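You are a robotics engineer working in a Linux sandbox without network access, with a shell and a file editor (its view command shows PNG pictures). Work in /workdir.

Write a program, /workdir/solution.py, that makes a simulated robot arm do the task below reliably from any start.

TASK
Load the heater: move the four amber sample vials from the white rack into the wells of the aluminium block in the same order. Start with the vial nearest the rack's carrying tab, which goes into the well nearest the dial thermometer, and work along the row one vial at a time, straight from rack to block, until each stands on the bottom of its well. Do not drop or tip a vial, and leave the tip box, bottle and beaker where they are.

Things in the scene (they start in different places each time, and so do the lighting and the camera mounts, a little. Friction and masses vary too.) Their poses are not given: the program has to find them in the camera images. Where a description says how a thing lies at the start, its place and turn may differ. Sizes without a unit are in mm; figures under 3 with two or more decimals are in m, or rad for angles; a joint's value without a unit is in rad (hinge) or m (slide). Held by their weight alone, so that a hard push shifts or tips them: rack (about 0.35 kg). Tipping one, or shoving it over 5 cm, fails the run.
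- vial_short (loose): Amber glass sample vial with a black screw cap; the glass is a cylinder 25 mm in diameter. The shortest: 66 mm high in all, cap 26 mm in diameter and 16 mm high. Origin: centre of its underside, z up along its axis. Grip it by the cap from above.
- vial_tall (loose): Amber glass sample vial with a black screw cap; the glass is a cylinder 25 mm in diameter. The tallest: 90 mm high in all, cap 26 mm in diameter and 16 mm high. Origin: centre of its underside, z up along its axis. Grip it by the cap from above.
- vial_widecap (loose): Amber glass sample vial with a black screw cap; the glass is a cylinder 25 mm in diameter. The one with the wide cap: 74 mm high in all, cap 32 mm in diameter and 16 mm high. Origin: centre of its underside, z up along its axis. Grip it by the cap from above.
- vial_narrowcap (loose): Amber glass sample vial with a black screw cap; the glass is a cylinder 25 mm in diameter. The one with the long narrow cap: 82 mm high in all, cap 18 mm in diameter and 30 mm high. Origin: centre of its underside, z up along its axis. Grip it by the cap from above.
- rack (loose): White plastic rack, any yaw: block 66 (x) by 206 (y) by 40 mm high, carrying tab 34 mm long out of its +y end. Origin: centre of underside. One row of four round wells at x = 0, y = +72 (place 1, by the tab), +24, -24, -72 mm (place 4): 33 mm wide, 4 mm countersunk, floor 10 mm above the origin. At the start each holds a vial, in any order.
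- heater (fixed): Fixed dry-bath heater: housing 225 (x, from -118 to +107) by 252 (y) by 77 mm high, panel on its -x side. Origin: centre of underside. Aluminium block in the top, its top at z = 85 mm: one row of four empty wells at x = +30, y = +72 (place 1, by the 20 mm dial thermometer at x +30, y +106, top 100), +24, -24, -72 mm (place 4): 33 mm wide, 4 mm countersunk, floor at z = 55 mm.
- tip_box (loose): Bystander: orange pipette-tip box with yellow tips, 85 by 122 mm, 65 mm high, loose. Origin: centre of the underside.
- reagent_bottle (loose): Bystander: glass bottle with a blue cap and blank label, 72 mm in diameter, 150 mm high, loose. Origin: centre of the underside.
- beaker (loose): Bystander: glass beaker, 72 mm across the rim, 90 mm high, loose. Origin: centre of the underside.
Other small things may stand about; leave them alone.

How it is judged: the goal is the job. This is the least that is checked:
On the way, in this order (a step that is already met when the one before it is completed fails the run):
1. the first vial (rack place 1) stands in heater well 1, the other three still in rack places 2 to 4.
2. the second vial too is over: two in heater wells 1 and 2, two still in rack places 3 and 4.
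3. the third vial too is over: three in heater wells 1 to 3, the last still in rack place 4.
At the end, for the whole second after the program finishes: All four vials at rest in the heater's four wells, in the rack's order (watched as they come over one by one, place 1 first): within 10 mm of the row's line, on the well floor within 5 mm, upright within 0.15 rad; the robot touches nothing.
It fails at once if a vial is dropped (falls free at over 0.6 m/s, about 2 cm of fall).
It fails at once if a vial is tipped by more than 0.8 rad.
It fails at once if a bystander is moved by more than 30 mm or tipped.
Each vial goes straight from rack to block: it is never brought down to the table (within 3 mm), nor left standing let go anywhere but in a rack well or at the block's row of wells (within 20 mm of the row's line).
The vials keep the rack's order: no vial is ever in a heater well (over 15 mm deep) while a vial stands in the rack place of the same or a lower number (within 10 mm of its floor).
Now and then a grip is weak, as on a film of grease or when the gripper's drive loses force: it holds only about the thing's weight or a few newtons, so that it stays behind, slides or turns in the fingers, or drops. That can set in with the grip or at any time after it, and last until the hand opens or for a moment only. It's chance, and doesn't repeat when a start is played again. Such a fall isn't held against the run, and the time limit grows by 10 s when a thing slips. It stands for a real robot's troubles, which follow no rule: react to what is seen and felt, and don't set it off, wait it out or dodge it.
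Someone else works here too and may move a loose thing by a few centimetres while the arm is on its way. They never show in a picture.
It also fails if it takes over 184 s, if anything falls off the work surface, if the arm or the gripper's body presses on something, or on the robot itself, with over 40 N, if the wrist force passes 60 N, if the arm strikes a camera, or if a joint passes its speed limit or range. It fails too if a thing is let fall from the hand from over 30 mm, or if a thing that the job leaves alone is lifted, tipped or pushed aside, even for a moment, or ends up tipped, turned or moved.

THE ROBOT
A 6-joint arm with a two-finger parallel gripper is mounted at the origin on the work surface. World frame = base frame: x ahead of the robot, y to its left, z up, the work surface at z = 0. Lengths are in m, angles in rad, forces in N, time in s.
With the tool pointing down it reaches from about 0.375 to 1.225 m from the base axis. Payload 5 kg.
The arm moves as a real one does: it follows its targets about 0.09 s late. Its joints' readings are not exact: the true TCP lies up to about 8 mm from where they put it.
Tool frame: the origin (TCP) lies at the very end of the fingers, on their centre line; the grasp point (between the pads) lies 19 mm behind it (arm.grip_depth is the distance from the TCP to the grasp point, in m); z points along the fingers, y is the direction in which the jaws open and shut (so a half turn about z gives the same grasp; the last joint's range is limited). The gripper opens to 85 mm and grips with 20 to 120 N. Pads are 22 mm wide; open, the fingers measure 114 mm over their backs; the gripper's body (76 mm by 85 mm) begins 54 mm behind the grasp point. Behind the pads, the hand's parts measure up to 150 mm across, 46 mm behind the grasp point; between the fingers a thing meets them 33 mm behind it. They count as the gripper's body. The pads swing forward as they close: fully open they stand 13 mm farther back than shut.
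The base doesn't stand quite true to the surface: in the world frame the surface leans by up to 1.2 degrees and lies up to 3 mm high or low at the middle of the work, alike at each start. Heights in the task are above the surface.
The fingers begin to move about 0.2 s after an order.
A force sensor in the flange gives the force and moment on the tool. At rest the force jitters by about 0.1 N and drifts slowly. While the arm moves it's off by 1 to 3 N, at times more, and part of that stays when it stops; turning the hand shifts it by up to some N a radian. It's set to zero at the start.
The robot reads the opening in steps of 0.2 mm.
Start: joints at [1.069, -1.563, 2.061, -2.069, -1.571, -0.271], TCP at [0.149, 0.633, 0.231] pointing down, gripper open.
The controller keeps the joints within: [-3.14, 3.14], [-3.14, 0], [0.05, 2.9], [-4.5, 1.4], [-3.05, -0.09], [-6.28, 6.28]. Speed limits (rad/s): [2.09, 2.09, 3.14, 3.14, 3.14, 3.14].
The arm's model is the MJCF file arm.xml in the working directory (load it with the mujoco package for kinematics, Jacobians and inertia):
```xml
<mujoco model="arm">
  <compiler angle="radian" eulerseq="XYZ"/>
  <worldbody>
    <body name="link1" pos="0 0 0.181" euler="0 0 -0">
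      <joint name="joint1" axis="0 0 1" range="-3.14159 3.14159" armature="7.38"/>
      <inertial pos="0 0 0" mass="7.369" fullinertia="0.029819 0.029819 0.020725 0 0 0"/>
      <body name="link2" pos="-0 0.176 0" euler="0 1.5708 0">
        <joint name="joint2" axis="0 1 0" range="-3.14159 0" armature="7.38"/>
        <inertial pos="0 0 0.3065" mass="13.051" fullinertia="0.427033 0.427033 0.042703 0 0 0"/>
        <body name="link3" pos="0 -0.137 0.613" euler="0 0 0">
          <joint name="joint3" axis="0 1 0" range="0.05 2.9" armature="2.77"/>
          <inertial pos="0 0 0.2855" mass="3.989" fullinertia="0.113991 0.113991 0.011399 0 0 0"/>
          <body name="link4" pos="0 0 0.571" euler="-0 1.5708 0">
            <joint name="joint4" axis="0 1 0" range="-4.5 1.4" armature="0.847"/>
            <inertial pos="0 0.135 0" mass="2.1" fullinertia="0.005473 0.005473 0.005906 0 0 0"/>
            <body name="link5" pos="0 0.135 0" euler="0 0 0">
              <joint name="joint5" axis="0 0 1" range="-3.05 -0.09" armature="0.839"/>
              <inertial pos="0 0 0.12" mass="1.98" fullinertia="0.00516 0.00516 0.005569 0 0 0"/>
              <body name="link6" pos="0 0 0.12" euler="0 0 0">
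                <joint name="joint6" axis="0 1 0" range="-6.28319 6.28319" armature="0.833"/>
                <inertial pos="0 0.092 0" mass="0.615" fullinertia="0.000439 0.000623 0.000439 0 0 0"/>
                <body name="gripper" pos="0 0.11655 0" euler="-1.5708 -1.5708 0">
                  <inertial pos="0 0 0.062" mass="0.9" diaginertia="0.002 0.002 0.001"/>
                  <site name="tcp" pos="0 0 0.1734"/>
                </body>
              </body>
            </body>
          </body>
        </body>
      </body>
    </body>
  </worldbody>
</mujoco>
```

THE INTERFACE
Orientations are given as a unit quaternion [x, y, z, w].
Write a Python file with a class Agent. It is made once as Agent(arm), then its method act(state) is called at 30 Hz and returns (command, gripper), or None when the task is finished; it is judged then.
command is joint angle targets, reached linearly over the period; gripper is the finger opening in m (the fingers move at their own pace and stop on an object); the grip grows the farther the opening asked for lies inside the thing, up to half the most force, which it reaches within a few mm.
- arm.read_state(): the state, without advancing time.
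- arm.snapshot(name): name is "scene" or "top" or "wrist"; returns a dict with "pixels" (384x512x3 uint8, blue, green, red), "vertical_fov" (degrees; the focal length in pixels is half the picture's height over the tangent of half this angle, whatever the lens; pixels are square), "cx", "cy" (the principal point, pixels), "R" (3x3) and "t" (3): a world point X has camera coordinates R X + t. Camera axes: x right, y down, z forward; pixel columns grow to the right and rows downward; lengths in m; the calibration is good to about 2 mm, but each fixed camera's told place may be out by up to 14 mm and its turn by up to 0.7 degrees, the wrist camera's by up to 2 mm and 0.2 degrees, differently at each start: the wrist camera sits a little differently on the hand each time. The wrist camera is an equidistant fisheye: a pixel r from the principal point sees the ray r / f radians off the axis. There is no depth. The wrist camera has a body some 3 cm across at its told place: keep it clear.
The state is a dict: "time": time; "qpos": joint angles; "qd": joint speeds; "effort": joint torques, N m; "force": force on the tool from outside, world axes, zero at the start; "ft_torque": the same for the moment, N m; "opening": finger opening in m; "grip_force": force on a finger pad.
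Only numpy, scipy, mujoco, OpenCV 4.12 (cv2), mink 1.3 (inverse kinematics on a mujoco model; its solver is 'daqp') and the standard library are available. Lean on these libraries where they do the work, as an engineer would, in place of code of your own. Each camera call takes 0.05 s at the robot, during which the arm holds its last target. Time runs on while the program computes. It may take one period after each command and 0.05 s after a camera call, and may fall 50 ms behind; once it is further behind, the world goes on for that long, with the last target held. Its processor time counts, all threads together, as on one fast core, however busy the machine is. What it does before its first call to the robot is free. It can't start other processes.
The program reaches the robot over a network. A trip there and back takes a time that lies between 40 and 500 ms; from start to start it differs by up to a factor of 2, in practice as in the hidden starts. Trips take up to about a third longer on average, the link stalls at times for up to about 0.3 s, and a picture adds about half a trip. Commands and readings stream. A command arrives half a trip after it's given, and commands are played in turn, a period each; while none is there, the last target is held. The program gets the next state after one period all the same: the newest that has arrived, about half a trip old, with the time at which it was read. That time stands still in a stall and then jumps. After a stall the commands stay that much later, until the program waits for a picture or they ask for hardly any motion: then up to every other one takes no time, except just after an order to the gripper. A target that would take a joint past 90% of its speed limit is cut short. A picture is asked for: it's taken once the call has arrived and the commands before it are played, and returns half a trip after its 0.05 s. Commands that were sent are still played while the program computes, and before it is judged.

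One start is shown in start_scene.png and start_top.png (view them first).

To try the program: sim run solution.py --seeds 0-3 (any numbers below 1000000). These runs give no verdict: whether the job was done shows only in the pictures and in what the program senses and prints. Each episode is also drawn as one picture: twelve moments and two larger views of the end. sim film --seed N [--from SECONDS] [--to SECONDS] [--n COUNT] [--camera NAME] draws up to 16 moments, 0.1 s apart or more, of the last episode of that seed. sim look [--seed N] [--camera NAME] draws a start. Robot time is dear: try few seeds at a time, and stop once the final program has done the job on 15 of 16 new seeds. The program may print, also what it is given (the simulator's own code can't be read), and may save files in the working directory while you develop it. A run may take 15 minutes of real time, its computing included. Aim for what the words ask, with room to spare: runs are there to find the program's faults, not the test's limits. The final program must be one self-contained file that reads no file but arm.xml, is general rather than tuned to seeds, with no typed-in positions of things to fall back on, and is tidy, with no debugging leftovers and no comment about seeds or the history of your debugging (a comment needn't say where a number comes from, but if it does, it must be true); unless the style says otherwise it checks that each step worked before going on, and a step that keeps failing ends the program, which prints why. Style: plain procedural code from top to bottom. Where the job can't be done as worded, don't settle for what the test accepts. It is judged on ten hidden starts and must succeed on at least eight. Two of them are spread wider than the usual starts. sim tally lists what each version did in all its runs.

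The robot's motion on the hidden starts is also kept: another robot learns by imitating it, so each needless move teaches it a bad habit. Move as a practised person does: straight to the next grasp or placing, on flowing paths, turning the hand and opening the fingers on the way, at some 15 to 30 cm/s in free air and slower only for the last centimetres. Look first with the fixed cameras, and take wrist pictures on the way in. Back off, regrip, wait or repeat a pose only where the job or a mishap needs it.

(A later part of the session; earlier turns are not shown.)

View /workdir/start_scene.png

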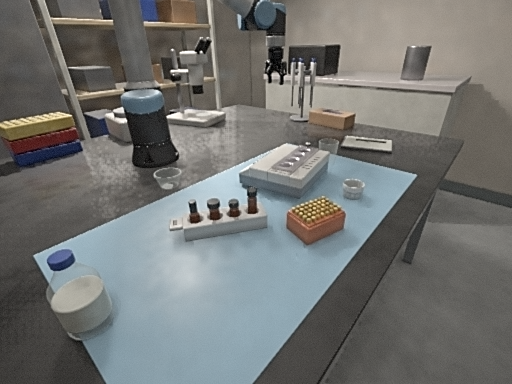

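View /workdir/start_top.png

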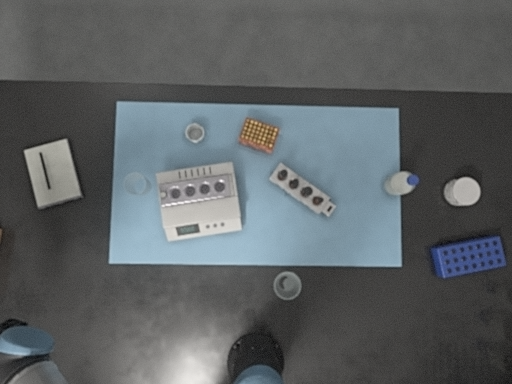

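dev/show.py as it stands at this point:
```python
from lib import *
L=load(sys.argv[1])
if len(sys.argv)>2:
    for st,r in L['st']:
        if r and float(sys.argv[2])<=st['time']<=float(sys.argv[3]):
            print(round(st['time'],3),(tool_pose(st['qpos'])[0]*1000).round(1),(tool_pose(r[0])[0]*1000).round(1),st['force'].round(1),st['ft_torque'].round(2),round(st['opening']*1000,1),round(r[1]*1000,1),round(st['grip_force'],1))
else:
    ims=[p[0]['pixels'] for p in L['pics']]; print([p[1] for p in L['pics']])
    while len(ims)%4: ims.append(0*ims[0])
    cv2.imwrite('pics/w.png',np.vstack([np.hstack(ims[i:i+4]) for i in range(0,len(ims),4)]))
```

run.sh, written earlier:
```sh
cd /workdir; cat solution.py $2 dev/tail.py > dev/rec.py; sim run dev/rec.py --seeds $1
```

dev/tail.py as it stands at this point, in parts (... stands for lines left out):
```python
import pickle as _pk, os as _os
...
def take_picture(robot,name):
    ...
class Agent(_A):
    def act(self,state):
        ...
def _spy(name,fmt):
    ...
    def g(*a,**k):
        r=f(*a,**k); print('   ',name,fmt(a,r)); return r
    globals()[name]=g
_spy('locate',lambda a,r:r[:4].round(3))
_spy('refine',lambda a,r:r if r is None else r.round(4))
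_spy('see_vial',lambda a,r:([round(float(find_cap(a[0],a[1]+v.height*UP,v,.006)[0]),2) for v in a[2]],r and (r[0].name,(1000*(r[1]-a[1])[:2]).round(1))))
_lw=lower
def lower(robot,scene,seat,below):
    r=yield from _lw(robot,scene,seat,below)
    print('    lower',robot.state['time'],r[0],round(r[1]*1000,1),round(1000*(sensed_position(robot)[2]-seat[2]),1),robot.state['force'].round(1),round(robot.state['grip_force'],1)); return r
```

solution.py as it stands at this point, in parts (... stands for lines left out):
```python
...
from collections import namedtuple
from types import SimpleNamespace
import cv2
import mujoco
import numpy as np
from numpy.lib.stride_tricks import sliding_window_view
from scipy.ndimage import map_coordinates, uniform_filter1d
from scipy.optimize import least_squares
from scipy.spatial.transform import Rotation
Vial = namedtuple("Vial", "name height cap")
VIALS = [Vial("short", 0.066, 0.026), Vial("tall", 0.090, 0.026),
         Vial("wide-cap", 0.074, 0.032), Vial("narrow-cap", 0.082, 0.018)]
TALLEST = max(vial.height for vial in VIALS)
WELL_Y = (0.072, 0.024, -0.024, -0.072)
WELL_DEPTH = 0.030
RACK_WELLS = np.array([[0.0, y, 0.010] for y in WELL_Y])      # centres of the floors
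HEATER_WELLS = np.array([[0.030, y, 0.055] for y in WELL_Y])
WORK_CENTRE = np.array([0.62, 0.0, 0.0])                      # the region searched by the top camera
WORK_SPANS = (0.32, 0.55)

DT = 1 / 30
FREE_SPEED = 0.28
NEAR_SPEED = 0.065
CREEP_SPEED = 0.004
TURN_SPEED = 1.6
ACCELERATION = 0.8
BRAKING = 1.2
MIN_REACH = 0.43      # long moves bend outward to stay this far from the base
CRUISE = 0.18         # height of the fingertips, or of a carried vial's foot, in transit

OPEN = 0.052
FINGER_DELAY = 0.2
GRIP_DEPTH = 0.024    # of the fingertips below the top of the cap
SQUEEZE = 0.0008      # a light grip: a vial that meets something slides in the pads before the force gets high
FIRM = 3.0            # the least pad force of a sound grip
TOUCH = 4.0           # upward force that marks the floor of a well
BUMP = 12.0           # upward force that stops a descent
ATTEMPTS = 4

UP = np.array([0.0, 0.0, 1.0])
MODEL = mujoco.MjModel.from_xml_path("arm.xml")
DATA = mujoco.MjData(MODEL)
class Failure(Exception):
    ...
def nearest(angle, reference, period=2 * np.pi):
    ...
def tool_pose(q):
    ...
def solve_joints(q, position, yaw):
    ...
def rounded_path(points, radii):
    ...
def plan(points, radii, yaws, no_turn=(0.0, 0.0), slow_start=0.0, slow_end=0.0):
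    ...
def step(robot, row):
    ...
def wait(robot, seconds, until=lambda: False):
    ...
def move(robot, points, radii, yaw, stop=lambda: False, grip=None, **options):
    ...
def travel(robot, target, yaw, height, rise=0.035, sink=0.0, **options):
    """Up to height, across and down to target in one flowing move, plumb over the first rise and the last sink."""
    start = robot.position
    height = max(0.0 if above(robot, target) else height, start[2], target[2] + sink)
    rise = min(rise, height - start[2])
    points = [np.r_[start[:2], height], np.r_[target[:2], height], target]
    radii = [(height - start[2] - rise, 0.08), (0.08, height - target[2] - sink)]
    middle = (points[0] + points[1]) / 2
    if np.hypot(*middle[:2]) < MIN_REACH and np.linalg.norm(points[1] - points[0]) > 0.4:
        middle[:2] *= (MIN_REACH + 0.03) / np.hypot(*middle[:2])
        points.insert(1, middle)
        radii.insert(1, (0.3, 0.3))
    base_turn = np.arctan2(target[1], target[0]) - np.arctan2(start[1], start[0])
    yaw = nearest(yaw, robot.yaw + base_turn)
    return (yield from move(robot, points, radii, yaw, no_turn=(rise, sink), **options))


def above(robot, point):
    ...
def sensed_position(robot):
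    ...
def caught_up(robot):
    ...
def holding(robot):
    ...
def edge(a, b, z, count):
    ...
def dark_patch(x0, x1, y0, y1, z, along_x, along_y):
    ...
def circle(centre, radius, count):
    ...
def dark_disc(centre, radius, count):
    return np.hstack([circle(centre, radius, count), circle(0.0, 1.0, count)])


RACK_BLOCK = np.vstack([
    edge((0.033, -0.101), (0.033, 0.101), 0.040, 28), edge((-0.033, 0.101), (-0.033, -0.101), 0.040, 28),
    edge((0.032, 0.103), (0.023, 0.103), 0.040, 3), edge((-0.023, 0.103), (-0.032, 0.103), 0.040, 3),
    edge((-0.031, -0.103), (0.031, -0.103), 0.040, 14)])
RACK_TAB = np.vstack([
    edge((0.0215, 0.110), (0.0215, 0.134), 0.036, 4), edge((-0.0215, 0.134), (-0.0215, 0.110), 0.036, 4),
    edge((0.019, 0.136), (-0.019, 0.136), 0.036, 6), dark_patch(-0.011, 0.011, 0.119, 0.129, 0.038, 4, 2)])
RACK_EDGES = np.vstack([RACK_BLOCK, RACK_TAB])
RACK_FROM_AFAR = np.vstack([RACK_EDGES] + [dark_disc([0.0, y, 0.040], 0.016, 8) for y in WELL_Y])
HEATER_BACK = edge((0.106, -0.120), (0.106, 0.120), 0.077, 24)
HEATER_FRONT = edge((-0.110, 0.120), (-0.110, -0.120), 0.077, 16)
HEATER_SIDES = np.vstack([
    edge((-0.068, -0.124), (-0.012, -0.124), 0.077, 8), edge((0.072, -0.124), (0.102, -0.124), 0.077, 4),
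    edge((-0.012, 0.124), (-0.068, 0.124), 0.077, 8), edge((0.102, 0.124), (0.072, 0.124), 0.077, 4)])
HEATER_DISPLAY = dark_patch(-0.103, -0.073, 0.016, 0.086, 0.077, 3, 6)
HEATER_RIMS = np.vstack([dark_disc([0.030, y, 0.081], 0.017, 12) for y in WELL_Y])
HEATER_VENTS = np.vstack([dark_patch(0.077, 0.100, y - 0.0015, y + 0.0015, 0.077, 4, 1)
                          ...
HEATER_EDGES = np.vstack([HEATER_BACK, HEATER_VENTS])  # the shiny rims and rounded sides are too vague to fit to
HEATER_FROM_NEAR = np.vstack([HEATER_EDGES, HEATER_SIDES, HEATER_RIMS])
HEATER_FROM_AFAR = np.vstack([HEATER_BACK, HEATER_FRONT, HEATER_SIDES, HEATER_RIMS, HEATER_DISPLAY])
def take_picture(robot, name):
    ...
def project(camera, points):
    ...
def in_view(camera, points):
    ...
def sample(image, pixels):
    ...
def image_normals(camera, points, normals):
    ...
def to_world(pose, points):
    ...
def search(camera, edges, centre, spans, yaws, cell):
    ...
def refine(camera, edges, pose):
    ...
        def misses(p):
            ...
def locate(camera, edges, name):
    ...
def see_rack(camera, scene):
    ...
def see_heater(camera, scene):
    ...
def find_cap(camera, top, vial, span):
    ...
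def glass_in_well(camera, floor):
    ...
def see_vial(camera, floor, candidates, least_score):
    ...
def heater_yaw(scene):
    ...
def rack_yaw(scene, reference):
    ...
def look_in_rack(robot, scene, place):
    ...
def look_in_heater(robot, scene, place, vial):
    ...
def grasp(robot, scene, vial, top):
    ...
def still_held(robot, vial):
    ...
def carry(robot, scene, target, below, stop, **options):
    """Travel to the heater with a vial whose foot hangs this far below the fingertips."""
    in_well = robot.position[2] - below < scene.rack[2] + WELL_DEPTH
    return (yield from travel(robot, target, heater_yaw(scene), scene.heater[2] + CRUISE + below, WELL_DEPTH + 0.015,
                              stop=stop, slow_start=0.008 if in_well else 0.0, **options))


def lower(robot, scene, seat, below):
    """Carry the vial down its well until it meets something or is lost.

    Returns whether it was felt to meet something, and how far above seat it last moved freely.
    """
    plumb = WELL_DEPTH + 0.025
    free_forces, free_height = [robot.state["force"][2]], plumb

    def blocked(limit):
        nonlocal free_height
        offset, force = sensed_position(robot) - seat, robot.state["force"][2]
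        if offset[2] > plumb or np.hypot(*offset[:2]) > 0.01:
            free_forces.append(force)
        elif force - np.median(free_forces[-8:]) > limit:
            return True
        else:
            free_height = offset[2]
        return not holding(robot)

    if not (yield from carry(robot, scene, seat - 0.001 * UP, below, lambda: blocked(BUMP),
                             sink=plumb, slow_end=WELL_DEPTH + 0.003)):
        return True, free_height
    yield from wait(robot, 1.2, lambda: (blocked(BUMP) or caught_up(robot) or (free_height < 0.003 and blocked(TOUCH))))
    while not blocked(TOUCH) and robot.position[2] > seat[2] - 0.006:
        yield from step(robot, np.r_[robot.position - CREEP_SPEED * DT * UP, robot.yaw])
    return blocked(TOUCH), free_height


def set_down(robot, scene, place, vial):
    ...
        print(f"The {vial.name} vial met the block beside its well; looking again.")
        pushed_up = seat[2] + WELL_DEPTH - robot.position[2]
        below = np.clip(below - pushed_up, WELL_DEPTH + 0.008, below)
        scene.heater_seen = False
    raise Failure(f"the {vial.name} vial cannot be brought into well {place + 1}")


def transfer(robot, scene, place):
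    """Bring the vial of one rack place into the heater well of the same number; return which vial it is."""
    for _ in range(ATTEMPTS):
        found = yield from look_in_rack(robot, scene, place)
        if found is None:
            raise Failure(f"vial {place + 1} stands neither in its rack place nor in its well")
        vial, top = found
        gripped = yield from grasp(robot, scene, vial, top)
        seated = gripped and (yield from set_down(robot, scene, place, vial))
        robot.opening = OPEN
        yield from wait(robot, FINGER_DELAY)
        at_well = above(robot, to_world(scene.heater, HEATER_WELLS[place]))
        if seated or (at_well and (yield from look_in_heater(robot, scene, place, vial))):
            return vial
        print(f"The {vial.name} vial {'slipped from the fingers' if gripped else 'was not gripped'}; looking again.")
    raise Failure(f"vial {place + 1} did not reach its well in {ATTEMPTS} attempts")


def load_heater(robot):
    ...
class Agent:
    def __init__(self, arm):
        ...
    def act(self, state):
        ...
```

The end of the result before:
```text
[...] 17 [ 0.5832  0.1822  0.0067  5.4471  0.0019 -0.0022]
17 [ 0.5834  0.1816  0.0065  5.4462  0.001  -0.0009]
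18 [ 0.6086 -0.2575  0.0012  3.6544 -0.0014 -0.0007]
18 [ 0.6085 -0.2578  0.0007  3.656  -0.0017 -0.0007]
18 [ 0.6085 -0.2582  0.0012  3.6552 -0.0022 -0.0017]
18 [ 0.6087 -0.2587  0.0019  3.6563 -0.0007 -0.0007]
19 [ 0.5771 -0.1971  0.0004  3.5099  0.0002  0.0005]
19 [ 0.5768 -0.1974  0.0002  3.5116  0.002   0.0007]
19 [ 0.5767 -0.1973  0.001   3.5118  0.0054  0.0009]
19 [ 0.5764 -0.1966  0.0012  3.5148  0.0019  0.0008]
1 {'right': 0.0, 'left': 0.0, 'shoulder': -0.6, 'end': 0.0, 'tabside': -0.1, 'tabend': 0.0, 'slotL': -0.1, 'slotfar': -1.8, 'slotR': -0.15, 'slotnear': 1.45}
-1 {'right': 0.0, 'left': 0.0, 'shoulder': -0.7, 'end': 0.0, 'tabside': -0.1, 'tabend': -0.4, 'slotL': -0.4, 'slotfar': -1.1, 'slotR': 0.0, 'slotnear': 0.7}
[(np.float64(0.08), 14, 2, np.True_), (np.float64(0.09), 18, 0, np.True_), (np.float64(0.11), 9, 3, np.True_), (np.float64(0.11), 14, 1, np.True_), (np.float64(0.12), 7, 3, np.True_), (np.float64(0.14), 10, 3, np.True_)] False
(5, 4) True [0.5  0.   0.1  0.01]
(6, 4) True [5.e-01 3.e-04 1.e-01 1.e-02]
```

```bash
cd /workdir; sed -i 's/dark_patch(-0.011, 0.011, 0.119, 0.129, 0.038, 4, 2)/dark_patch(-0.0107, 0.0107, 0.1173, 0.1273, 0.0395, 4, 2)/' solution.py
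cat >> dev/bench.py <<'E'
def amb(camera,floor):
    rings = np.array([circle(floor + WELL_DEPTH * UP, r, 32) for r in (0.007, 0.010, 0.013, 0.016, 0.023)])
    a = sample(camera["amber"], project(camera, rings)); return round(float(np.percentile(a[:-1], 95) - np.median(a[-1])),3)
print(sorted((amb(c,to_world(r,RACK_WELLS[k])),n,int(k),round(float(find_cap(c,to_world(r,RACK_WELLS[k])+VIALS[t].height*UP,VIALS[t],.006)[0]),2)) for n,k,c,r,t in cases)[:6])
print(sorted(amb(c,to_world(r,RACK_WELLS[k-1])) for n,k,c,r,t in cases if k)[-6:])
E
python dev/bench.py | tail -5
cat > dev/faults.py <<'E'

# fault injection (development only)
_cnt={'grasp':0}; _F0={}
_g0=grasp
def grasp(robot,scene,vial,top):
    _cnt['grasp']+=1; n=_cnt['grasp']; _F0['mode']=PLAN.get(n); _F0['scene']=scene; _F0['vial']=vial; _F0['n']=0
    print('  grasp',n,robot.state['time'],_F0['mode'])
    if _F0['mode']=='slid': top=top+0.015*UP
    r=yield from _g0(robot,scene,vial,top)
    _F0['z']=robot.position[2]; _F0['armed']=True
    if _F0['mode']=='rim': scene.heater[0]+=0.014
    if _F0['mode']=='chamfer': scene.heater[0]+=0.006
    if _F0['mode']=='rack': _F0['shift']=True
    return r
_l0=look_in_rack
def look_in_rack(robot,scene,place):
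    if _F0.pop('shift',None): scene.rack=scene.rack+[0.03,-0.03,0,0.25,0,0]
    return (yield from _l0(robot,scene,place))
_A0=Agent
class Agent(_A0):
    def act(self,state):
        r=_A0.act(self,state); rb=self.robot
        if r and _F0.get('armed'):
            m=_F0['mode']; v=_F0['vial']; sc=_F0['scene']
            if r[1]>.04: _F0['armed']=False
            go=m=='stay' or (m=='well' and np.linalg.norm((rb.position-to_world(sc.heater,np.array([.03,0,0])))[:2])<.08 and rb.position[2]<sc.heater[2]+.055+v.height-.024+.028)
            if (go or _F0['n']) and _F0['n']<22:
                _F0['n']+=1; return r[0],v.cap+.0004
        return r
E
(echo "PLAN={1:'stay',3:'rack',4:'well',5:'slid'}"; cat dev/faults.py) > dev/fa.py
(echo "PLAN={1:'rack',2:'chamfer',3:'stay',5:'rim'}"; cat dev/faults.py) > dev/fb.py
bash dev/run.sh 20 dev/fa.py;  bash dev/run.sh 21 dev/fb.py
```

```text
1 {'right': 0.0, 'left': 0.0, 'shoulder': -0.4, 'end': 0.0, 'tabside': -0.1, 'tabend': 0.15, 'slotL': 0.1, 'slotfar': -0.3, 'slotR': 0.05, 'slotnear': -0.1}
-1 {'right': 0.0, 'left': 0.0, 'shoulder': -0.4, 'end': 0.0, 'tabside': -0.1, 'tabend': -0.2, 'slotL': -0.15, 'slotfar': -0.5, 'slotR': 0.2, 'slotnear': 0.1}
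[(np.float64(0.08), 14, 2, np.True_), (np.float64(0.1), 18, 0, np.True_), (np.float64(0.11), 9, 3, np.True_), (np.float64(0.11), 14, 1, np.True_), (np.float64(0.12), 7, 3, np.True_), (np.float64(0.14), 10, 3, np.True_)] True
[(0.021, 15, 0, 0.63), (0.023, 13, 0, 0.68), (0.03, 15, 1, 0.56), (0.035, 4, 1, 0.64), (0.035, 12, 0, 0.67), (0.036, 8, 1, 0.66)]
[0.002, 0.003, 0.003, 0.003, 0.003, 0.005]
seed 20: ran (49.54 s, 0.27 s of it while the program computed)
  peaks (forces smoothed over 0.04 s; joint_speed as a share of its limit): {'wrist_N': 44.97, 'joint_speed': 0.32}
  printed:
    LOG 20
        locate [ 0.556 -0.176  0.     0.14 ]
        locate [0.514 0.176 0.    0.244]
        refine [ 0.5606 -0.1677  0.0023  0.1371  0.0008  0.0005]
        see_vial ([0.38, 0.51, 0.68, 0.3], ('wide-cap', array([-0.2,  0. ])))
      grasp 1 4.1917 stay
    The wide-cap vial slipped from the fingers; looking again.
        refine [ 0.5605 -0.1672  0.0018  0.1373 -0.0003  0.0002]
        see_vial ([0.37, 0.51, 0.7, 0.3], ('wide-cap', array([ 0. , -0.4])))
      grasp 2 8.875 None
        refine [0.521  0.1869 0.0079 0.2344 0.0009 0.0012]
        lower 16.4417 True -1.2 -1.2 [ 2.9 -9.4  5.7] 12.5
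    The wide-cap vial is set down in well 1.
        refine [ 0.5607 -0.1681  0.0025  0.1372  0.0029  0.0001]
        see_vial ([0.66, -0.63, 0.37], ('short', array([-1.2, -2.4])))
      grasp 3 18.975 rack
        lower 25.0583 True 1.1 1.1 [ 1.7 -9.2  7.6] 12.2
    The short vial is set down in well 2.
        refine [ 0.5605 -0.1685  0.0011  0.1389  0.0003  0.0001]
        refine [ 0.5606 -0.1684  0.0019  0.1375  0.0006  0.0001]
        see_vial ([0.61, 0.31], ('tall', array([-1.6, -1.6])))
      grasp 4 29.5667 well
        lower 35.0917 True 20.5 20.5 [ 3.2 -8.5  1.1] 0.0
        lower 38.4417 True -1.2 -1.2 [ 0.6 -8.8 12.5] 17.6
    The tall vial is set down in well 3.
        refine [ 0.5606 -0.1686  0.0016  0.1377  0.0005  0.0001]
        see_vial ([0.54], ('narrow-cap', array([ 0.9, -0.7])))
      grasp 5 40.9917 slid
        lower 46.5917 True 16.5 11.6 [ 2.3 -9.2 21. ] 10.6
    The narrow-cap vial is set down in well 4.
        see_vial ([0.35], ('narrow-cap', array([-0.5,  0.9])))
    The heater is loaded.
seed 20 drawn, picture: /workdir/pics/film_26_20.png
1 run
seed 21: stopped at 39.92 s: the force at the wrist passed 60 N (39.92 s, 0.34 s of it while the program computed)
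  peaks (forces smoothed over 0.04 s; joint_speed as a share of its limit): {'wrist_N': 61.3, 'joint_speed': 0.25}
  printed:
    LOG 21
        locate [0.636 0.149 0.    3.7  ]
        locate [ 0.545 -0.155  0.     6.109]
        refine [0.629  0.136  0.0031 3.696  0.0005 0.0005]
        see_vial ([0.55, 0.36, -0.01, 0.33], ('short', array([-1.8,  0.2])))
      grasp 1 4.0417 rack
        refine [ 0.541  -0.1708  0.003   6.088   0.0001 -0.0005]
        lower 10.7 True -1.9 -2.0 [-2.4 -0.9  6.8] 12.1
    The short vial is set down in well 1.
        refine [0.6295 0.1365 0.0055 3.695  0.0004 0.001 ]
        see_vial ([0.27, 0.52, 0.3], ('wide-cap', array([ 1.6, -1.9])))
      grasp 2 12.6083 chamfer
        lower 17.4417 True 34.2 27.3 [-8.9 -3.2 32.5] 15.4
    The wide-cap vial met the block beside its well; looking again.
        refine [ 0.5409 -0.171   0.0027  6.0852 -0.0001 -0.0002]
        lower 19.875 True 6.1 4.3 [-6.6  0.6 43.1] 20.5
    The wide-cap vial is set down in well 2.
        refine [0.6286 0.1365 0.0055 3.6962 0.003  0.0013]
        see_vial ([0.49, 0.27], ('tall', array([ 1.9, -2.5])))
      grasp 3 22.1417 stay
        lower 24.75 True 55.0 -17.5 [-2.3 -2.4 -3. ] 0.0
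    The tall vial slipped from the fingers; looking again.
        refine [0.6287 0.1365 0.0056 3.6965 0.0031 0.0004]
        see_vial ([0.47, 0.26], ('tall', array([ 1.6, -2.4])))
      grasp 4 25.9667 None
        lower 31.9083 True -1.1 -1.2 [-2.8 -0.8  5.6] 11.9
    The tall vial is set down in well 3.
        refine [ 0.6282  0.1369  0.0056  3.6957  0.0002 -0.0007]
        see_vial ([0.54], ('narrow-cap', array([-0.2, -1.6])))
      grasp 5 34.4583 rim
seed 21 drawn, picture: /workdir/pics/film_27_21.png
1 run
```

```bash
cd /workdir; python dev/show.py 20 34.6 39 | awk 'NR%3==0'; echo; python dev/show.py 20 46.2 47.3 | awk 'NR%2';echo; python dev/show.py 21 17.1 20.3 | awk 'NR%2'; echo; python dev/show.py 21 39.0 40
```

View /workdir/pics/film_26_20.png

```text
34.658 [556.5 166.8 204.2] [555.8 170.5 134.1] [ 2.5 -9.   1.9] [-0.04 -0.07  0.17] 25.4 26.4 11.5
34.775 [555.8 170.  180. ] [555.8 170.5 129.9] [ 4.9 -9.  -1.5] [-0.07 -0.04  0.18] 25.4 26.4 11.5
34.875 [555.5 170.5 165. ] [555.8 170.5 127.7] [ 3.8 -9.5  0. ] [-0.1  -0.03  0.17] 25.4 26.4 11.5
34.983 [555.6 170.5 155.5] [555.8 170.5 126.9] [ 3.9 -9.1 -0.8] [-0.11 -0.06  0.17] 25.4 26.4 11.5
35.067 [555.7 170.5 149.8] [555.8 170.5 126.7] [ 4.4 -8.1  0.2] [-0.11 -0.05  0.17] 25.4 25.2 11.5
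35.175 [555.8 170.5 142.8] [555.8 170.5 126.7] [ 4.2 -9.8  0.8] [-0.11 -0.05  0.18] 26.3 19.0 0.0
35.275 [555.8 170.5 136.6] [555.8 170.5 126.7] [ 4.6 -9.   0.7] [-0.1  -0.02  0.18] 26.3 19.0 0.1
35.3 [555.7 170.5 135.1] [555.8 170.5 126.7] [ 4.2 -8.2  0.9] [-0.1  -0.02  0.16] 26.3 19.0 0.0
35.467 [555.7 170.5 128.7] [555.8 170.5 126.7] [ 4.5 -8.2 -0.4] [-0.11 -0.03  0.18] 26.3 19.0 0.0
35.558 [555.7 170.5 127.3] [555.8 170.5 126.7] [ 4.  -8.4  0.1] [-0.11 -0.02  0.17] 26.3 19.0 0.0
35.633 [555.7 170.5 126.8] [555.8 170.5 126.7] [ 4.7 -8.1  0.2] [-0.11 -0.02  0.18] 26.3 19.0 0.0
35.775 [555.8 170.5 126.7] [555.8 170.5 126.7] [ 5.  -8.5  0.5] [-0.12  0.03  0.18] 25.9 19.0 1.7
35.883 [555.9 170.5 126.9] [555.8 170.5 128. ] [ 2.5 -9.3  5.3] [-0.3   0.75  0.17] 24.0 25.2 58.5
35.95 [555.9 170.5 126.9] [555.8 170.5 134.7] [ 2.8 -9.2  4.7] [-0.29  0.71  0.19] 24.0 25.2 58.5
36.025 [555.9 170.5 126.9] [555.8 170.5 149.1] [ 2.5 -9.1  4.7] [-0.29  0.71  0.18] 24.0 25.2 58.5
36.175 [555.9 170.5 126.9] [555.8 170.5 166.3] [ 2.8 -8.9  4.6] [-0.29  0.72  0.18] 24.0 25.2 58.5
36.275 [555.9 170.5 126.9] [555.8 170.5 177.5] [ 2.9 -9.3  4.7] [-0.29  0.69  0.18] 24.0 25.2 58.5
36.375 [555.7 170.5 127.4] [555.8 170.5 179.2] [ 4.7 -8.9 -0.8] [-0.09 -0.06  0.17] 24.0 25.2 58.8
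36.475 [555.5 170.5 131.6] [555.8 170.5 171.2] [ 3.5 -9.2 -2.7] [-0.1  -0.07  0.17] 25.2 25.2 18.2
36.567 [555.4 170.5 141.5] [555.8 170.5 160.9] [ 4.1 -9.1 -1.8] [-0.09 -0.06  0.18] 25.2 25.2 16.5
36.65 [555.6 170.5 154.8] [555.8 170.5 153.6] [ 2.5 -8.9 -1.4] [-0.1  -0.06  0.17] 25.2 25.2 16.5
36.783 [556.1 170.5 173.8] [555.8 170.5 147.1] [ 4.3 -9.   0.4] [-0.11 -0.07  0.2 ] 25.2 25.2 16.5
36.867 [556.2 170.5 178.8] [555.8 170.5 140.6] [ 4.3 -7.8  1.5] [-0.09 -0.04  0.17] 25.2 25.2 16.5
36.983 [556.2 170.5 174.3] [555.8 170.5 134.5] [ 5.1 -7.1  1. ] [-0.1  -0.05  0.16] 25.2 25.2 16.5
37.075 [555.9 170.5 165.2] [555.8 170.5 130.1] [ 4.9 -7.9 -0.5] [-0.09 -0.05  0.18] 25.2 25.2 16.5
37.158 [555.7 170.5 157.9] [555.8 170.5 127.8] [ 4.2 -7.9 -0.5] [-0.09 -0.04  0.17] 25.2 25.2 16.5
37.267 [555.7 170.5 150.3] [555.8 170.5 126.9] [ 4.1 -8.7 -0. ] [-0.1  -0.08  0.18] 25.2 25.2 16.5
37.325 [555.7 170.5 146.5] [555.8 170.5 126.7] [ 4.6 -8.7  0. ] [-0.09 -0.04  0.17] 25.2 25.2 16.5
37.467 [555.7 170.5 137.5] [555.8 170.5 126.7] [ 4.9 -8.6 -0. ] [-0.1  -0.03  0.17] 25.2 25.2 16.5
37.567 [555.7 170.5 132.2] [555.8 170.5 126.7] [ 3.8 -8.5 -1. ] [-0.1  -0.06  0.17] 25.2 25.2 16.5
37.675 [555.7 170.5 128.7] [555.8 170.5 126.7] [ 4.9 -8.8 -1.1] [-0.1  -0.05  0.18] 25.2 25.2 16.5
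37.767 [555.7 170.5 127.3] [555.8 170.5 126.7] [ 4.1 -8.2  0.3] [-0.1  -0.03  0.17] 25.2 25.2 16.5
37.858 [555.7 170.5 126.7] [555.8 170.5 126.3] [ 3.6 -7.9  1.9] [-0.13  0.08  0.17] 25.2 25.2 16.6
37.967 [555.8 170.5 126.7] [555.8 170.5 125.9] [ 3.2 -8.1  1.9] [-0.14  0.19  0.16] 25.2 25.2 16.7
38.067 [555.8 170.5 126.7] [555.8 170.5 125.5] [ 3.  -8.2  1.6] [-0.14  0.19  0.17] 25.2 25.2 16.7
38.175 [555.8 170.5 126.8] [555.8 170.5 125.1] [ 3. -8.  2.] [-0.15  0.18  0.16] 25.2 25.2 16.7
38.283 [555.9 170.5 126.6] [555.8 170.5 124.7] [ 2.6 -8.2  5.5] [-0.22  0.47  0.16] 25.2 25.2 17.0
38.375 [556.1 170.5 126.6] [555.8 170.5 124.3] [ 1.5 -8.5  9.1] [-0.29  0.76  0.15] 25.2 25.2 17.2
38.442 [556.2 170.5 126.5] [555.8 170.5 124.2] [ 0.6 -8.8 12.5] [-0.37  1.09  0.17] 25.2 52.0 17.6
38.55 [556.4 170.5 126.4] [555.8 170.5 124.2] [-0.9 -9.  18.3] [-0.48  1.67  0.16] 25.2 52.0 18.3
38.667 [556.7 170.4 126.2] [555.8 170.5 124.7] [-1.1 -9.1 21.7] [-0.48  1.72  0.18] 25.4 52.0 18.9
38.775 [557.  170.5 126.1] [555.8 170.5 129.1] [-1.6 -9.7 26.1] [-0.51  1.79  0.19] 25.4 52.0 19.6
38.867 [557.2 170.4 126. ] [555.8 170.5 140.9] [-1.6 -9.3 26.9] [-0.46  1.64  0.16] 25.4 52.0 20.0
38.967 [557.3 170.5 125.9] [555.8 170.3 155.6] [-1.7 -9.2 28.8] [-0.52  1.85  0.17] 25.4 52.0 20.4

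46.2 [566.7 123.8 157.9] [566.9 123.8 121.8] [ 3.5 -7.1 -2.9] [-0.09 -0.04  0.19] 17.2 17.2 6.8
46.267 [566.7 123.8 150.7] [566.9 123.8 119.6] [ 4.6 -8.1 -0.9] [-0.11 -0.05  0.17] 17.2 17.2 6.8
46.342 [566.7 123.8 144.9] [566.9 123.8 118.2] [ 3.6 -9.  -0.8] [-0.11 -0.04  0.18] 17.2 17.2 6.8
46.417 [566.8 123.8 139.9] [566.9 123.8 117.4] [ 3.5 -7.6 -0.5] [-0.11 -0.06  0.19] 17.2 17.2 6.8
46.483 [566.9 123.8 135.5] [566.9 123.8 117. ] [ 4.2 -8.1 -0.3] [-0.11 -0.04  0.18] 17.2 17.2 6.8
46.5 [566.9 123.8 134.5] [566.9 123.8 116.9] [ 4.6 -8.  -0.1] [-0.12 -0.05  0.18] 17.2 17.2 6.8
46.592 [567.8 123.7 129.6] [566.9 123.8 116.9] [ 2.3 -9.2 21. ] [-0.31  0.68  0.18] 17.2 52.0 10.6
46.683 [568.3 123.6 125. ] [566.9 123.8 116.9] [-0.3 -9.8 26.5] [-0.45  1.21  0.19] 17.2 52.0 14.4
46.75 [568.5 123.6 122.6] [566.9 123.8 116.9] [ -0.9 -10.3  31.8] [-0.55  1.64  0.19] 17.5 52.0 17.0
46.808 [568.7 123.6 121.1] [566.9 123.8 117.1] [ -2.1 -10.6  35.6] [-0.63  1.94  0.19] 17.5 52.0 19.0
46.85 [568.8 123.5 120.4] [566.9 123.8 118.2] [ -2.2 -10.9  37.7] [-0.67  2.14  0.21] 17.5 52.0 20.3
46.942 [569.1 123.5 119.7] [566.9 123.8 121.9] [ -3.6 -10.1  42.4] [-0.73  2.43  0.18] 17.5 52.0 22.2
46.983 [569.2 123.5 119.6] [566.9 123.8 128.9] [ -3.9 -10.8  45. ] [-0.75  2.63  0.2 ] 17.5 52.0 22.9
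47.058 [569.4 123.5 119.6] [566.9 123.8 139.4] [ -4.2 -10.3  44.8] [-0.77  2.72  0.2 ] 17.5 52.0 23.3
47.125 [569.4 123.5 119.6] [566.9 123.8 151.5] [ -4.  -10.4  44.6] [-0.77  2.71  0.19] 17.5 52.0 23.3
47.192 [569.1 123.6 119.4] [566.9 123.8 162.2] [ 4.9 -8.9  1.5] [-0.11 -0.13  0.17] 19.8 52.0 0.0
47.292 [567.  123.8 117.6] [566.9 123.8 169.6] [ 4.6 -8.9  0.1] [-0.11 -0.03  0.18] 34.5 52.0 0.0

17.117 [ 581.9 -150.7  175.8] [ 581.1 -153.1  127.4] [-1.1 -2.4  0.9] [-0.09 -0.06  0.02] 31.5 31.2 12.0
17.183 [ 581.3 -152.4  161.7] [ 581.1 -153.1  123.1] [ 0.8 -2.2  0.6] [-0.05 -0.06  0.01] 31.5 31.2 12.0
17.233 [ 581.  -152.9  152.6] [ 581.1 -153.1  118.7] [-1.3 -1.   0.8] [-0.01 -0.04  0.01] 31.5 31.2 12.0
17.3 [ 580.8 -152.9  143.2] [ 581.1 -153.1  114.5] [-1.3 -0.9 -2.1] [-0.   -0.04 -0.01] 31.5 31.2 12.0
17.375 [ 580.9 -153.1  136.2] [ 581.1 -153.1  111.7] [-9.7 -1.3 27.5] [-0.11  2.03  0.05] 31.5 31.2 14.2
17.442 [ 582.1 -154.   132.8] [ 581.1 -153.1  111.9] [-8.9 -3.2 32.5] [-0.34  2.17  0.03] 31.5 31.2 15.4
17.5 [ 582.5 -154.3  129.4] [ 581.1 -153.1  113. ] [-8.4 -4.  35.2] [-0.73  2.35  0.02] 31.5 31.2 16.8
17.575 [ 581.5 -153.4  123.3] [ 581.1 -153.1  116.7] [-1.8 -1.3 -1.4] [-0.08  0.1   0.02] 31.5 31.2 14.8
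17.65 [ 581.  -153.1  117.8] [ 581.1 -153.1  123.7] [-2.7 -2.   0.9] [-0.13  0.37  0.02] 31.5 31.2 15.0
17.717 [ 580.9 -153.1  113.9] [ 581.1 -153.1  134.2] [-2.2 -1.6  0.3] [-0.16  0.35  0.01] 31.5 31.2 15.0
17.783 [ 580.8 -153.   112.2] [ 581.1 -153.1  146.1] [-3.3 -2.1  0.2] [-0.12  0.31  0.02] 31.5 31.2 15.0
17.85 [ 580.8 -153.   112.6] [ 581.1 -153.1  156.6] [-3.2 -2.1 -1.3] [-0.11  0.23  0.03] 31.5 31.2 14.9
17.917 [ 580.7 -152.9  114.9] [ 581.1 -153.1  163.6] [-3.4 -2.6 -2.3] [-0.09  0.2   0.01] 31.5 31.2 14.9
17.975 [ 580.7 -152.9  119.4] [ 581.1 -153.1  167.2] [-1.1 -2.2 -1.7] [-0.06  0.14 -0.02] 31.5 31.2 14.9
18.025 [ 580.7 -152.9  125.3] [ 581.1 -153.1  168.4] [-1.3 -1.6 -1.5] [-0.09  0.05  0.01] 31.5 31.2 14.8
18.117 [ 580.9 -153.   139.9] [ 580.9 -153.1  168.5] [-2.5 -1.9 -1.1] [ 0.   -0.03  0.  ] 31.5 31.2 14.8
18.608 [ 581.1 -153.1  168.5] [ 579.9 -153.1  168.5] [-1.7 -2.  -0.7] [ 0.   -0.02 -0.02] 31.5 31.2 14.8
18.675 [ 581.  -153.1  168.5] [ 578.  -153.2  167.5] [-1.7 -1.9 -0.7] [ 0.   -0.03 -0.01] 31.5 31.2 14.8
18.733 [ 581.  -153.1  168.5] [ 576.2 -153.3  163.9] [-1.5 -2.1 -0.4] [-0.   -0.05 -0.01] 31.5 31.2 14.8
18.808 [ 581.  -153.1  168.5] [ 575.3 -153.4  156.6] [-1.3 -2.  -0.6] [ 0.01 -0.05 -0.  ] 31.5 31.2 14.8
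18.875 [ 580.9 -153.1  168.5] [ 575.  -153.4  146.6] [-1.6 -1.6 -0.5] [ 0.01 -0.05 -0.  ] 31.5 31.2 14.8
18.933 [ 580.4 -153.1  168.5] [ 575.  -153.4  136.8] [-0.8 -2.2 -0.8] [ 0.01 -0.09 -0.  ] 31.5 31.2 14.8
19.0 [ 579.1 -153.2  168. ] [ 575.  -153.4  129.5] [-0.6 -2.   0.5] [ 0.02 -0.06 -0.01] 31.5 31.2 14.8
19.075 [ 577.3 -153.4  165.5] [ 575.  -153.4  124.3] [-1.3 -1.8  1.4] [-0.01 -0.03 -0.02] 31.5 31.2 14.8
19.125 [ 576.4 -153.4  161.7] [ 575.  -153.4  120. ] [-2.  -1.8  1.2] [-0.  0. -0.] 31.5 31.2 14.8
19.208 [ 575.5 -153.5  151.5] [ 575.  -153.4  115.6] [-0.5 -0.7  1. ] [-0.   -0.04  0.02] 31.5 31.2 14.8
19.267 [ 575.2 -153.4  143.1] [ 575.  -153.4  111.3] [-0.  -1.4 -1.1] [ 0.01 -0.05 -0.  ] 31.5 31.2 14.8
19.333 [ 574.9 -153.3  134.4] [ 575.  -153.4  107. ] [-2.1 -1.7  0.5] [ 0.01 -0.06  0.  ] 31.5 31.2 14.8
19.4 [ 574.9 -153.3  127.8] [ 575.  -153.4  102.9] [-0.9 -1.8  0.3] [ 0.03 -0.06 -0.  ] 31.5 31.2 14.8
19.458 [ 574.9 -153.3  123.4] [ 575.  -153.4   99.7] [-1.1 -1.5 -1. ] [ 0.   -0.04 -0.01] 31.5 31.2 14.8
19.542 [ 574.9 -153.3  117.8] [ 575.  -153.4   97.4] [-2.2 -1.3  0.2] [ 0.02 -0.06  0.  ] 31.5 31.2 14.8
19.592 [ 575.  -153.4  114.6] [ 575.  -153.4   96. ] [-2.1 -1.5  0.7] [ 0.01 -0.07 -0.  ] 31.5 31.2 14.8
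19.667 [ 575.  -153.4  109.7] [ 575.  -153.4   95.2] [-1.1 -2.8  0.2] [ 0.03 -0.04 -0.01] 31.5 31.2 14.8
19.742 [ 575.  -153.4  105. ] [ 575.  -153.4   94.8] [ 0.3 -1.3 -0. ] [ 0.01 -0.07  0.01] 31.5 31.2 14.8
19.8 [ 574.9 -153.3  101.8] [ 575.  -153.4   94.7] [-1.1 -1.7  0.9] [ 0.02 -0.05 -0.02] 31.5 31.2 14.8
19.875 [ 576.1 -154.1  100. ] [ 575.  -153.4   94.7] [-6.6  0.6 43.1] [0.81 1.7  0.03] 31.5 52.0 20.5
19.933 [ 577.  -154.7   99.4] [ 575.  -153.4   94.7] [-4.5 -0.7 40.6] [0.42 0.91 0.03] 31.5 52.0 22.6
20.008 [ 577.5 -155.    98.7] [ 575.  -153.4   94.7] [-7.8  0.9 54.1] [0.7  2.09 0.03] 31.5 52.0 24.6
20.058 [ 577.6 -155.    98.3] [ 575.  -153.4   94.8] [-8.1  0.4 53.9] [0.65 2.   0.04] 31.5 52.0 24.9
20.142 [ 577.9 -155.2   98.2] [ 575.  -153.4   96. ] [-5.  -0.5 50.7] [0.39 0.99 0.02] 31.5 52.0 25.5
20.192 [ 577.9 -155.2   98.2] [ 575.  -153.4   99.7] [-5.4 -0.6 51. ] [0.41 1.09 0.04] 31.5 52.0 25.7
20.267 [ 577.9 -155.2   98.2] [ 575.  -153.4  106.7] [-5.8 -0.5 50.9] [0.41 1.12 0.01] 31.5 52.0 25.7

39.033 [ 573.2 -184.9  237. ] [ 570.2 -246.   181.9] [-2.5  0.3 -0.4] [-0.08 -0.04  0.01] 17.5 17.2 12.1
39.075 [ 572.8 -195.7  235. ] [ 570.1 -246.9  174.6] [-2.6 -0.3  0.4] [-0.11 -0.02 -0.  ] 17.5 17.2 12.1
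39.108 [ 572.4 -203.7  232.7] [ 570.1 -247.3  167.7] [-1.7 -1.3  0.3] [-0.13 -0.03  0.04] 17.5 17.2 12.1
39.142 [ 572.1 -211.1  229.9] [ 570.1 -247.5  161.5] [-3.6 -2.6 -0.1] [-0.15 -0.05  0.02] 17.5 17.2 12.1
39.167 [ 571.8 -216.2  227.3] [ 570.1 -247.5  156.3] [-2.8 -1.9  1.3] [-0.14 -0.05 -0.01] 17.5 17.2 12.1
39.2 [ 571.5 -222.3  223.4] [ 570.1 -247.5  151.9] [-2.6 -2.4  1. ] [-0.14 -0.01 -0.01] 17.5 17.2 12.1
39.233 [ 571.3 -227.7  218.9] [ 570.1 -247.5  148.4] [-0.9 -1.8 -0.1] [-0.13 -0.05  0.03] 17.5 17.2 12.1
39.267 [ 571.1 -232.4  213.8] [ 570.1 -247.5  145.4] [-1.2 -1.5  1.2] [-0.14 -0.05  0.03] 17.5 17.2 12.1
39.308 [ 570.8 -237.3  206.5] [ 570.1 -247.5  142.9] [-1.8 -2.1  0.2] [-0.13 -0.04  0.01] 17.5 17.2 12.1
39.333 [ 570.7 -239.8  201.6] [ 570.1 -247.5  140.7] [-4.3 -1.1  0.3] [-0.13 -0.06  0.01] 17.5 17.2 12.1
39.342 [ 570.7 -240.5  200. ] [ 570.1 -247.5  138.5] [-4.5 -0.8 -0.5] [-0.14 -0.07  0.02] 17.5 17.2 12.1
39.342 [ 570.7 -240.5  200. ] [ 570.1 -247.5  136.3] [-4.5 -0.8 -0.5] [-0.14 -0.07  0.02] 17.5 17.2 12.1
39.433 [ 570.4 -245.8  180.3] [ 570.1 -247.5  134.2] [-3.  -0.9 -0.4] [-0.1  -0.06  0.03] 17.5 17.2 12.1
39.467 [ 570.2 -246.6  173.3] [ 570.1 -247.5  132. ] [-3.3 -1.6 -0.7] [-0.07 -0.04  0.01] 17.5 17.2 12.1
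39.508 [ 570.1 -247.1  165.2] [ 570.1 -247.5  129.8] [-1.7 -1.8 -2.1] [-0.06 -0.05  0.01] 17.5 17.2 12.1
39.542 [ 569.9 -247.3  159.6] [ 570.1 -247.5  127.7] [-1.6 -2.4 -2.8] [-0.04 -0.1   0.01] 17.5 17.2 12.1
39.575 [ 569.8 -247.3  155.4] [ 570.1 -247.5  125.5] [-2.4 -1.2 -1.4] [ 0.   -0.03  0.04] 17.5 17.2 12.1
39.608 [ 569.9 -247.3  152. ] [ 570.1 -247.5  123.4] [-1.3 -1.7 -0.3] [-0.01 -0.05  0.03] 17.5 17.2 12.1
39.625 [ 569.9 -247.4  150.5] [ 570.1 -247.5  121.5] [-1.5 -2.   0.5] [-0.01 -0.07  0.03] 17.5 17.2 12.1
39.658 [ 570.  -247.4  147.7] [ 570.1 -247.5  119.7] [-0.9 -2.5  0.4] [ 0.01 -0.07  0.  ] 17.5 17.2 12.1
39.675 [ 570.  -247.4  146.3] [ 570.1 -247.5  118.1] [-1.2 -2.4  0. ] [ 0.01 -0.07 -0.01] 17.5 17.2 12.1
39.708 [ 570.  -247.4  143.7] [ 570.1 -247.5  116.9] [-1.6 -1.2 -0.3] [ 0.01 -0.08  0.03] 17.5 17.2 12.1
39.775 [ 571.  -248.4  140.6] [ 570.1 -247.5  116.9] [-8.5  0.7 40. ] [0.66 2.43 0.06] 17.5 17.2 18.5
```

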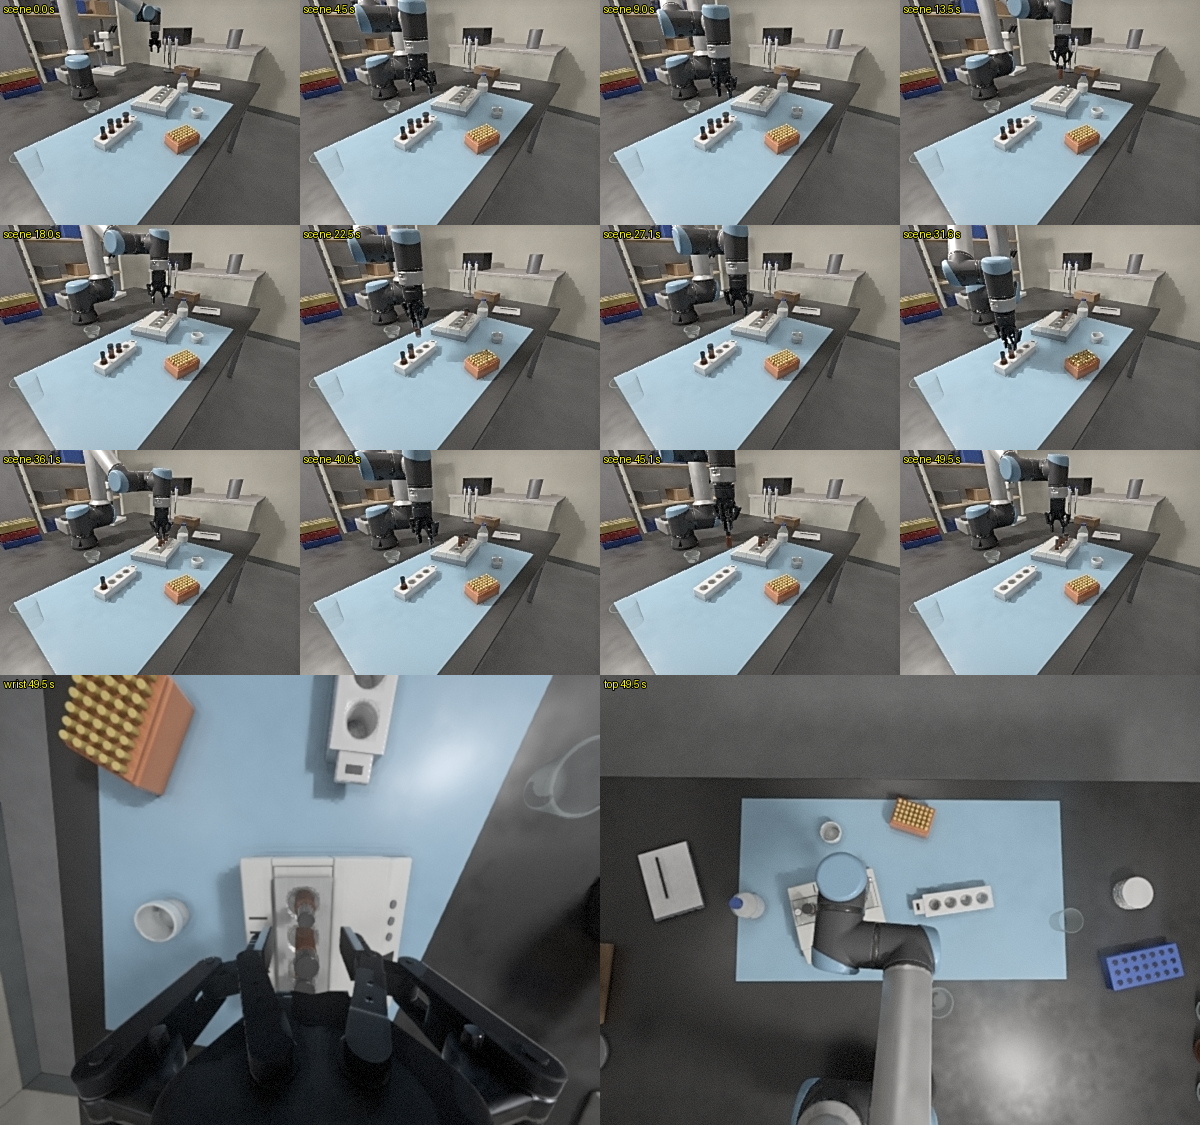

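```bash
cd /workdir; python - <<'E'
s=open('solution.py').read()
def rep(a,b):
    global s
    assert s.count(a)==1,a
    s=s.replace(a,b)
def between(a,b,new):
    global s
    i=s.index(a); j=s.index(b,i); s=s[:i]+new+s[j:]
rep("CREEP_SPEED = 0.004\n","WARY_SPEED = 0.012\nCREEP_SPEED = 0.004\n")
rep("TOUCH = 4.0 ","FULL_GRIP = 10.5      # the pad force falls below this when the cap slides toward the fingertips\nTOUCH = 4.0 ")
rep('''    height = max(0.0 if above(robot, target) else height, start[2], target[2] + sink)
    rise = min(rise, height - start[2])
''','''    height = max(start[2], target[2], 0.0 if above(robot, target) else height)
    rise, sink = min(rise, height - start[2]), min(sink, height - target[2])
''')
between("def lower(","def transfer(",'''def lower(robot, scene, seat, below, wary):
    """Carry the vial down its well; feel the whole way down if wary, or if the vial has slid in the pads.

    Returns "floor", "rim", "nothing" if nothing was felt, or "slack" if the pads lost their load.
    """
    plumb = WELL_DEPTH + 0.025
    free_forces, free_height = [robot.state["force"][2]], plumb

    def blocked(limit):
        nonlocal free_height
        offset, force = sensed_position(robot) - seat, robot.state["force"][2]
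        if offset[2] > plumb or np.hypot(*offset[:2]) > 0.01:
            free_forces.append(force)
        elif force - np.median(free_forces[-8:]) > limit:
            return True
        else:
            free_height = offset[2]
        return False

    def entering():
        return above(robot, seat) and robot.position[2] < seat[2] + plumb + 0.008

    def trouble():
        unsure = wary or robot.state["grip_force"] < FULL_GRIP
        return not holding(robot) or blocked(BUMP) or (unsure and entering())

    if (yield from carry(robot, scene, seat - 0.001 * UP, below, trouble, sink=plumb, slow_end=WELL_DEPTH + 0.003)):
        yield from wait(robot, 1.2, lambda: not holding(robot) or caught_up(robot)
                        or blocked(TOUCH if free_height < 0.003 else BUMP))
        speed, limit = CREEP_SPEED, TOUCH
    elif entering():
        speed, limit = WARY_SPEED, BUMP
    else:
        return "slack"
    while holding(robot) and not blocked(limit):
        if robot.position[2] < seat[2] - 0.008:
            return "nothing"
        yield from step(robot, [*seat[:2], robot.position[2] - speed * DT, robot.yaw])
    if not holding(robot):
        return "slack"
    if free_height > GRIP_DEPTH:  # a vial that has slid meets the floor early, but by less than this
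        return "rim"
    if limit == TOUCH and abs(free_height) < 0.004:
        scene.heater[2] += sensed_position(robot)[2] - seat[2] - 0.0005  # the next floor will be about as far off
    return "floor"


def set_down(robot, scene, place, vial):
    """Bring the held vial onto the floor of its well; return whether that floor was felt."""
    below = vial.height - GRIP_DEPTH
    for attempt in range(ATTEMPTS):
        if not holding(robot) and not (yield from still_held(robot, vial)):
            return False
        if not scene.heater_seen:
            hover = to_world(scene.heater, HEATER_WELLS[place]) + (below + WELL_DEPTH + 0.045) * UP
            if not (yield from carry(robot, scene, hover, below, lambda: not holding(robot))):
                continue
            heater = see_heater(take_picture(robot, "wrist"), scene)
            if heater is None:
                print("The wrist camera does not show the heater's wells; looking again.")
                continue
            scene.heater, scene.heater_seen = heater, True
        seat = to_world(scene.heater, HEATER_WELLS[place]) + below * UP
        met = yield from lower(robot, scene, seat, below, wary=attempt > 0)
        if met in ("floor", "nothing"):
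            return met == "floor"
        if met == "rim":
            print(f"The {vial.name} vial met the block beside its well; looking again.")
            scene.heater_seen = False
    raise Failure(f"the {vial.name} vial cannot be brought into well {place + 1}")


''')
open('solution.py','w').write(s)
s=open('dev/tail.py').read()
s=s.replace("seat,below)","seat,below,wary)").replace("r[0],round(r[1]*1000,1),","r,")
open('dev/tail.py','w').write(s)
s=open('dev/faults.py').read()
s=s.replace("if _F0['mode']=='slid': top=top+0.015*UP","if _F0['mode'] in('slid','slidrim'): top=top+0.015*UP\n    if _F0['mode']=='slid5': top=top+0.005*UP").replace("=='rim'","in('rim','slidrim')")
open('dev/faults.py','w').write(s)
E
(echo "PLAN={1:'slid',2:'slid5',3:'chamfer',4:'well'}"; cat dev/faults.py) > dev/fa.py
(echo "PLAN={1:'well',2:'slid',3:'slidrim',4:'slid5'}"; cat dev/faults.py) > dev/fb.py
bash dev/run.sh 22 dev/fa.py;  bash dev/run.sh 21 dev/fb.py
```

```text
seed 22: ran (51.06 s, 0.68 s of it while the program computed)
  peaks (forces smoothed over 0.04 s; joint_speed as a share of its limit): {'wrist_N': 49.82, 'joint_speed': 0.34}
  printed:
    LOG 22
        locate [ 0.516 -0.237  0.     0.977]
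        locate [0.519 0.171 0.    0.175]
        refine [ 0.5232 -0.2368  0.0004  0.9574 -0.0003 -0.0009]
        see_vial ([0.01, -0.59, -0.6, 0.55], ('narrow-cap', array([-0.2,  0.2])))
      grasp 1 4.6917 slid
        refine [ 0.5265  0.1741  0.0064  0.1622  0.0006 -0.0007]
        lower 14.675 floor 14.2 [ 0.2  1.3 13.2] 8.5
    The narrow-cap vial is set down in well 1.
        refine [ 0.5235 -0.2366  0.0003  0.9572  0.0014  0.0006]
        see_vial ([0.42, 0.54, 0.1], ('tall', array([-0.4, -2.1])))
      grasp 2 17.4917 slid5
        lower 23.0167 floor 3.4 [ 0.9  0.5 25.8] 12.8
    The tall vial is set down in well 2.
        refine [ 0.5236 -0.2365 -0.0005  0.9582  0.0004  0.0005]
        see_vial ([0.65, -0.41], ('short', array([-0.9, -1.9])))
      grasp 3 25.7583 chamfer
        lower 31.0 rim 25.8 [-5.8 -0.3 31.1] 14.0
    The short vial met the block beside its well; looking again.
        refine [ 0.5265  0.1728  0.0068  0.1647 -0.0004 -0.0005]
        lower 37.9333 nothing -4.1 [1.5 2.8 0.8] 14.0
        see_vial ([0.56], ('short', array([-1.6, -1.2])))
    The short vial is set down in well 3.
        refine [ 0.5236 -0.2364 -0.0008  0.9596  0.0006  0.0004]
        see_vial ([0.68], ('wide-cap', array([ 0.7, -2.4])))
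      grasp 4 41.575 well
        lower 46.95 slack 18.1 [1.7 2.5 0.9] 0.0
        lower 48.175 floor -0.9 [-4.6  1.4 19.1] 60.1
    The wide-cap vial is set down in well 4.
        see_vial ([0.46], ('wide-cap', array([ 0.9, -2.1])))
    The heater is loaded.
seed 22 drawn, picture: /workdir/pics/film_28_22.png
1 run
seed 21: ran (43.17 s, 0.36 s of it while the program computed)
  peaks (forces smoothed over 0.04 s; joint_speed as a share of its limit): {'wrist_N': 43.57, 'joint_speed': 0.25}
  printed:
    LOG 23
        locate [0.636 0.149 0.    3.7  ]
        locate [ 0.545 -0.155  0.     6.109]
        refine [0.6289 0.136  0.0031 3.6964 0.0008 0.0006]
        see_vial ([0.56, 0.37, -0.01, 0.32], ('short', array([-1.8,  0.2])))
      grasp 1 3.975 well
        refine [ 0.541  -0.1708  0.0029  6.0879  0.0002 -0.0005]
        lower 9.6417 slack 17.8 [-1.2 -0.8  0.5] 0.0
        lower 10.8083 floor 1.6 [-6.7  1.  20.3] 60.2
    The short vial is set down in well 1.
        refine [0.6289 0.1361 0.0044 3.6968 0.0025 0.0014]
        see_vial ([0.29, 0.44, 0.24], ('wide-cap', array([ 1.8, -1.7])))
      grasp 2 12.7333 slid
        lower 19.8333 floor 13.1 [-3.8 -0.5 15.1] 9.1
    The wide-cap vial is set down in well 2.
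        refine [0.6287 0.1365 0.0055 3.6962 0.0031 0.0009]
        see_vial ([0.5, 0.26], ('tall', array([ 1.7, -2.6])))
      grasp 3 22.0667 slidrim
        lower 26.7167 rim 42.9 [-4.4 -1.  18.2] 9.0
    The tall vial met the block beside its well; looking again.
        refine [ 0.5407 -0.1718  0.0026  6.0887 -0.0005 -0.    ]
        lower 32.2083 floor 11.0 [-3.8 -0.2 14.4] 10.4
    The tall vial is set down in well 3.
        refine [ 0.6283  0.1368  0.0056  3.6958  0.0005 -0.0003]
        see_vial ([0.54], ('narrow-cap', array([-0.4, -1.6])))
      grasp 4 34.7417 slid5
        lower 40.3917 floor 2.5 [-3.9  0.4 20.3] 12.6
    The narrow-cap vial is set down in well 4.
        see_vial ([0.34], ('narrow-cap', array([-0.2, -1.4])))
    The heater is loaded.
seed 21 drawn, picture: /workdir/pics/film_29_21.png
1 run
```

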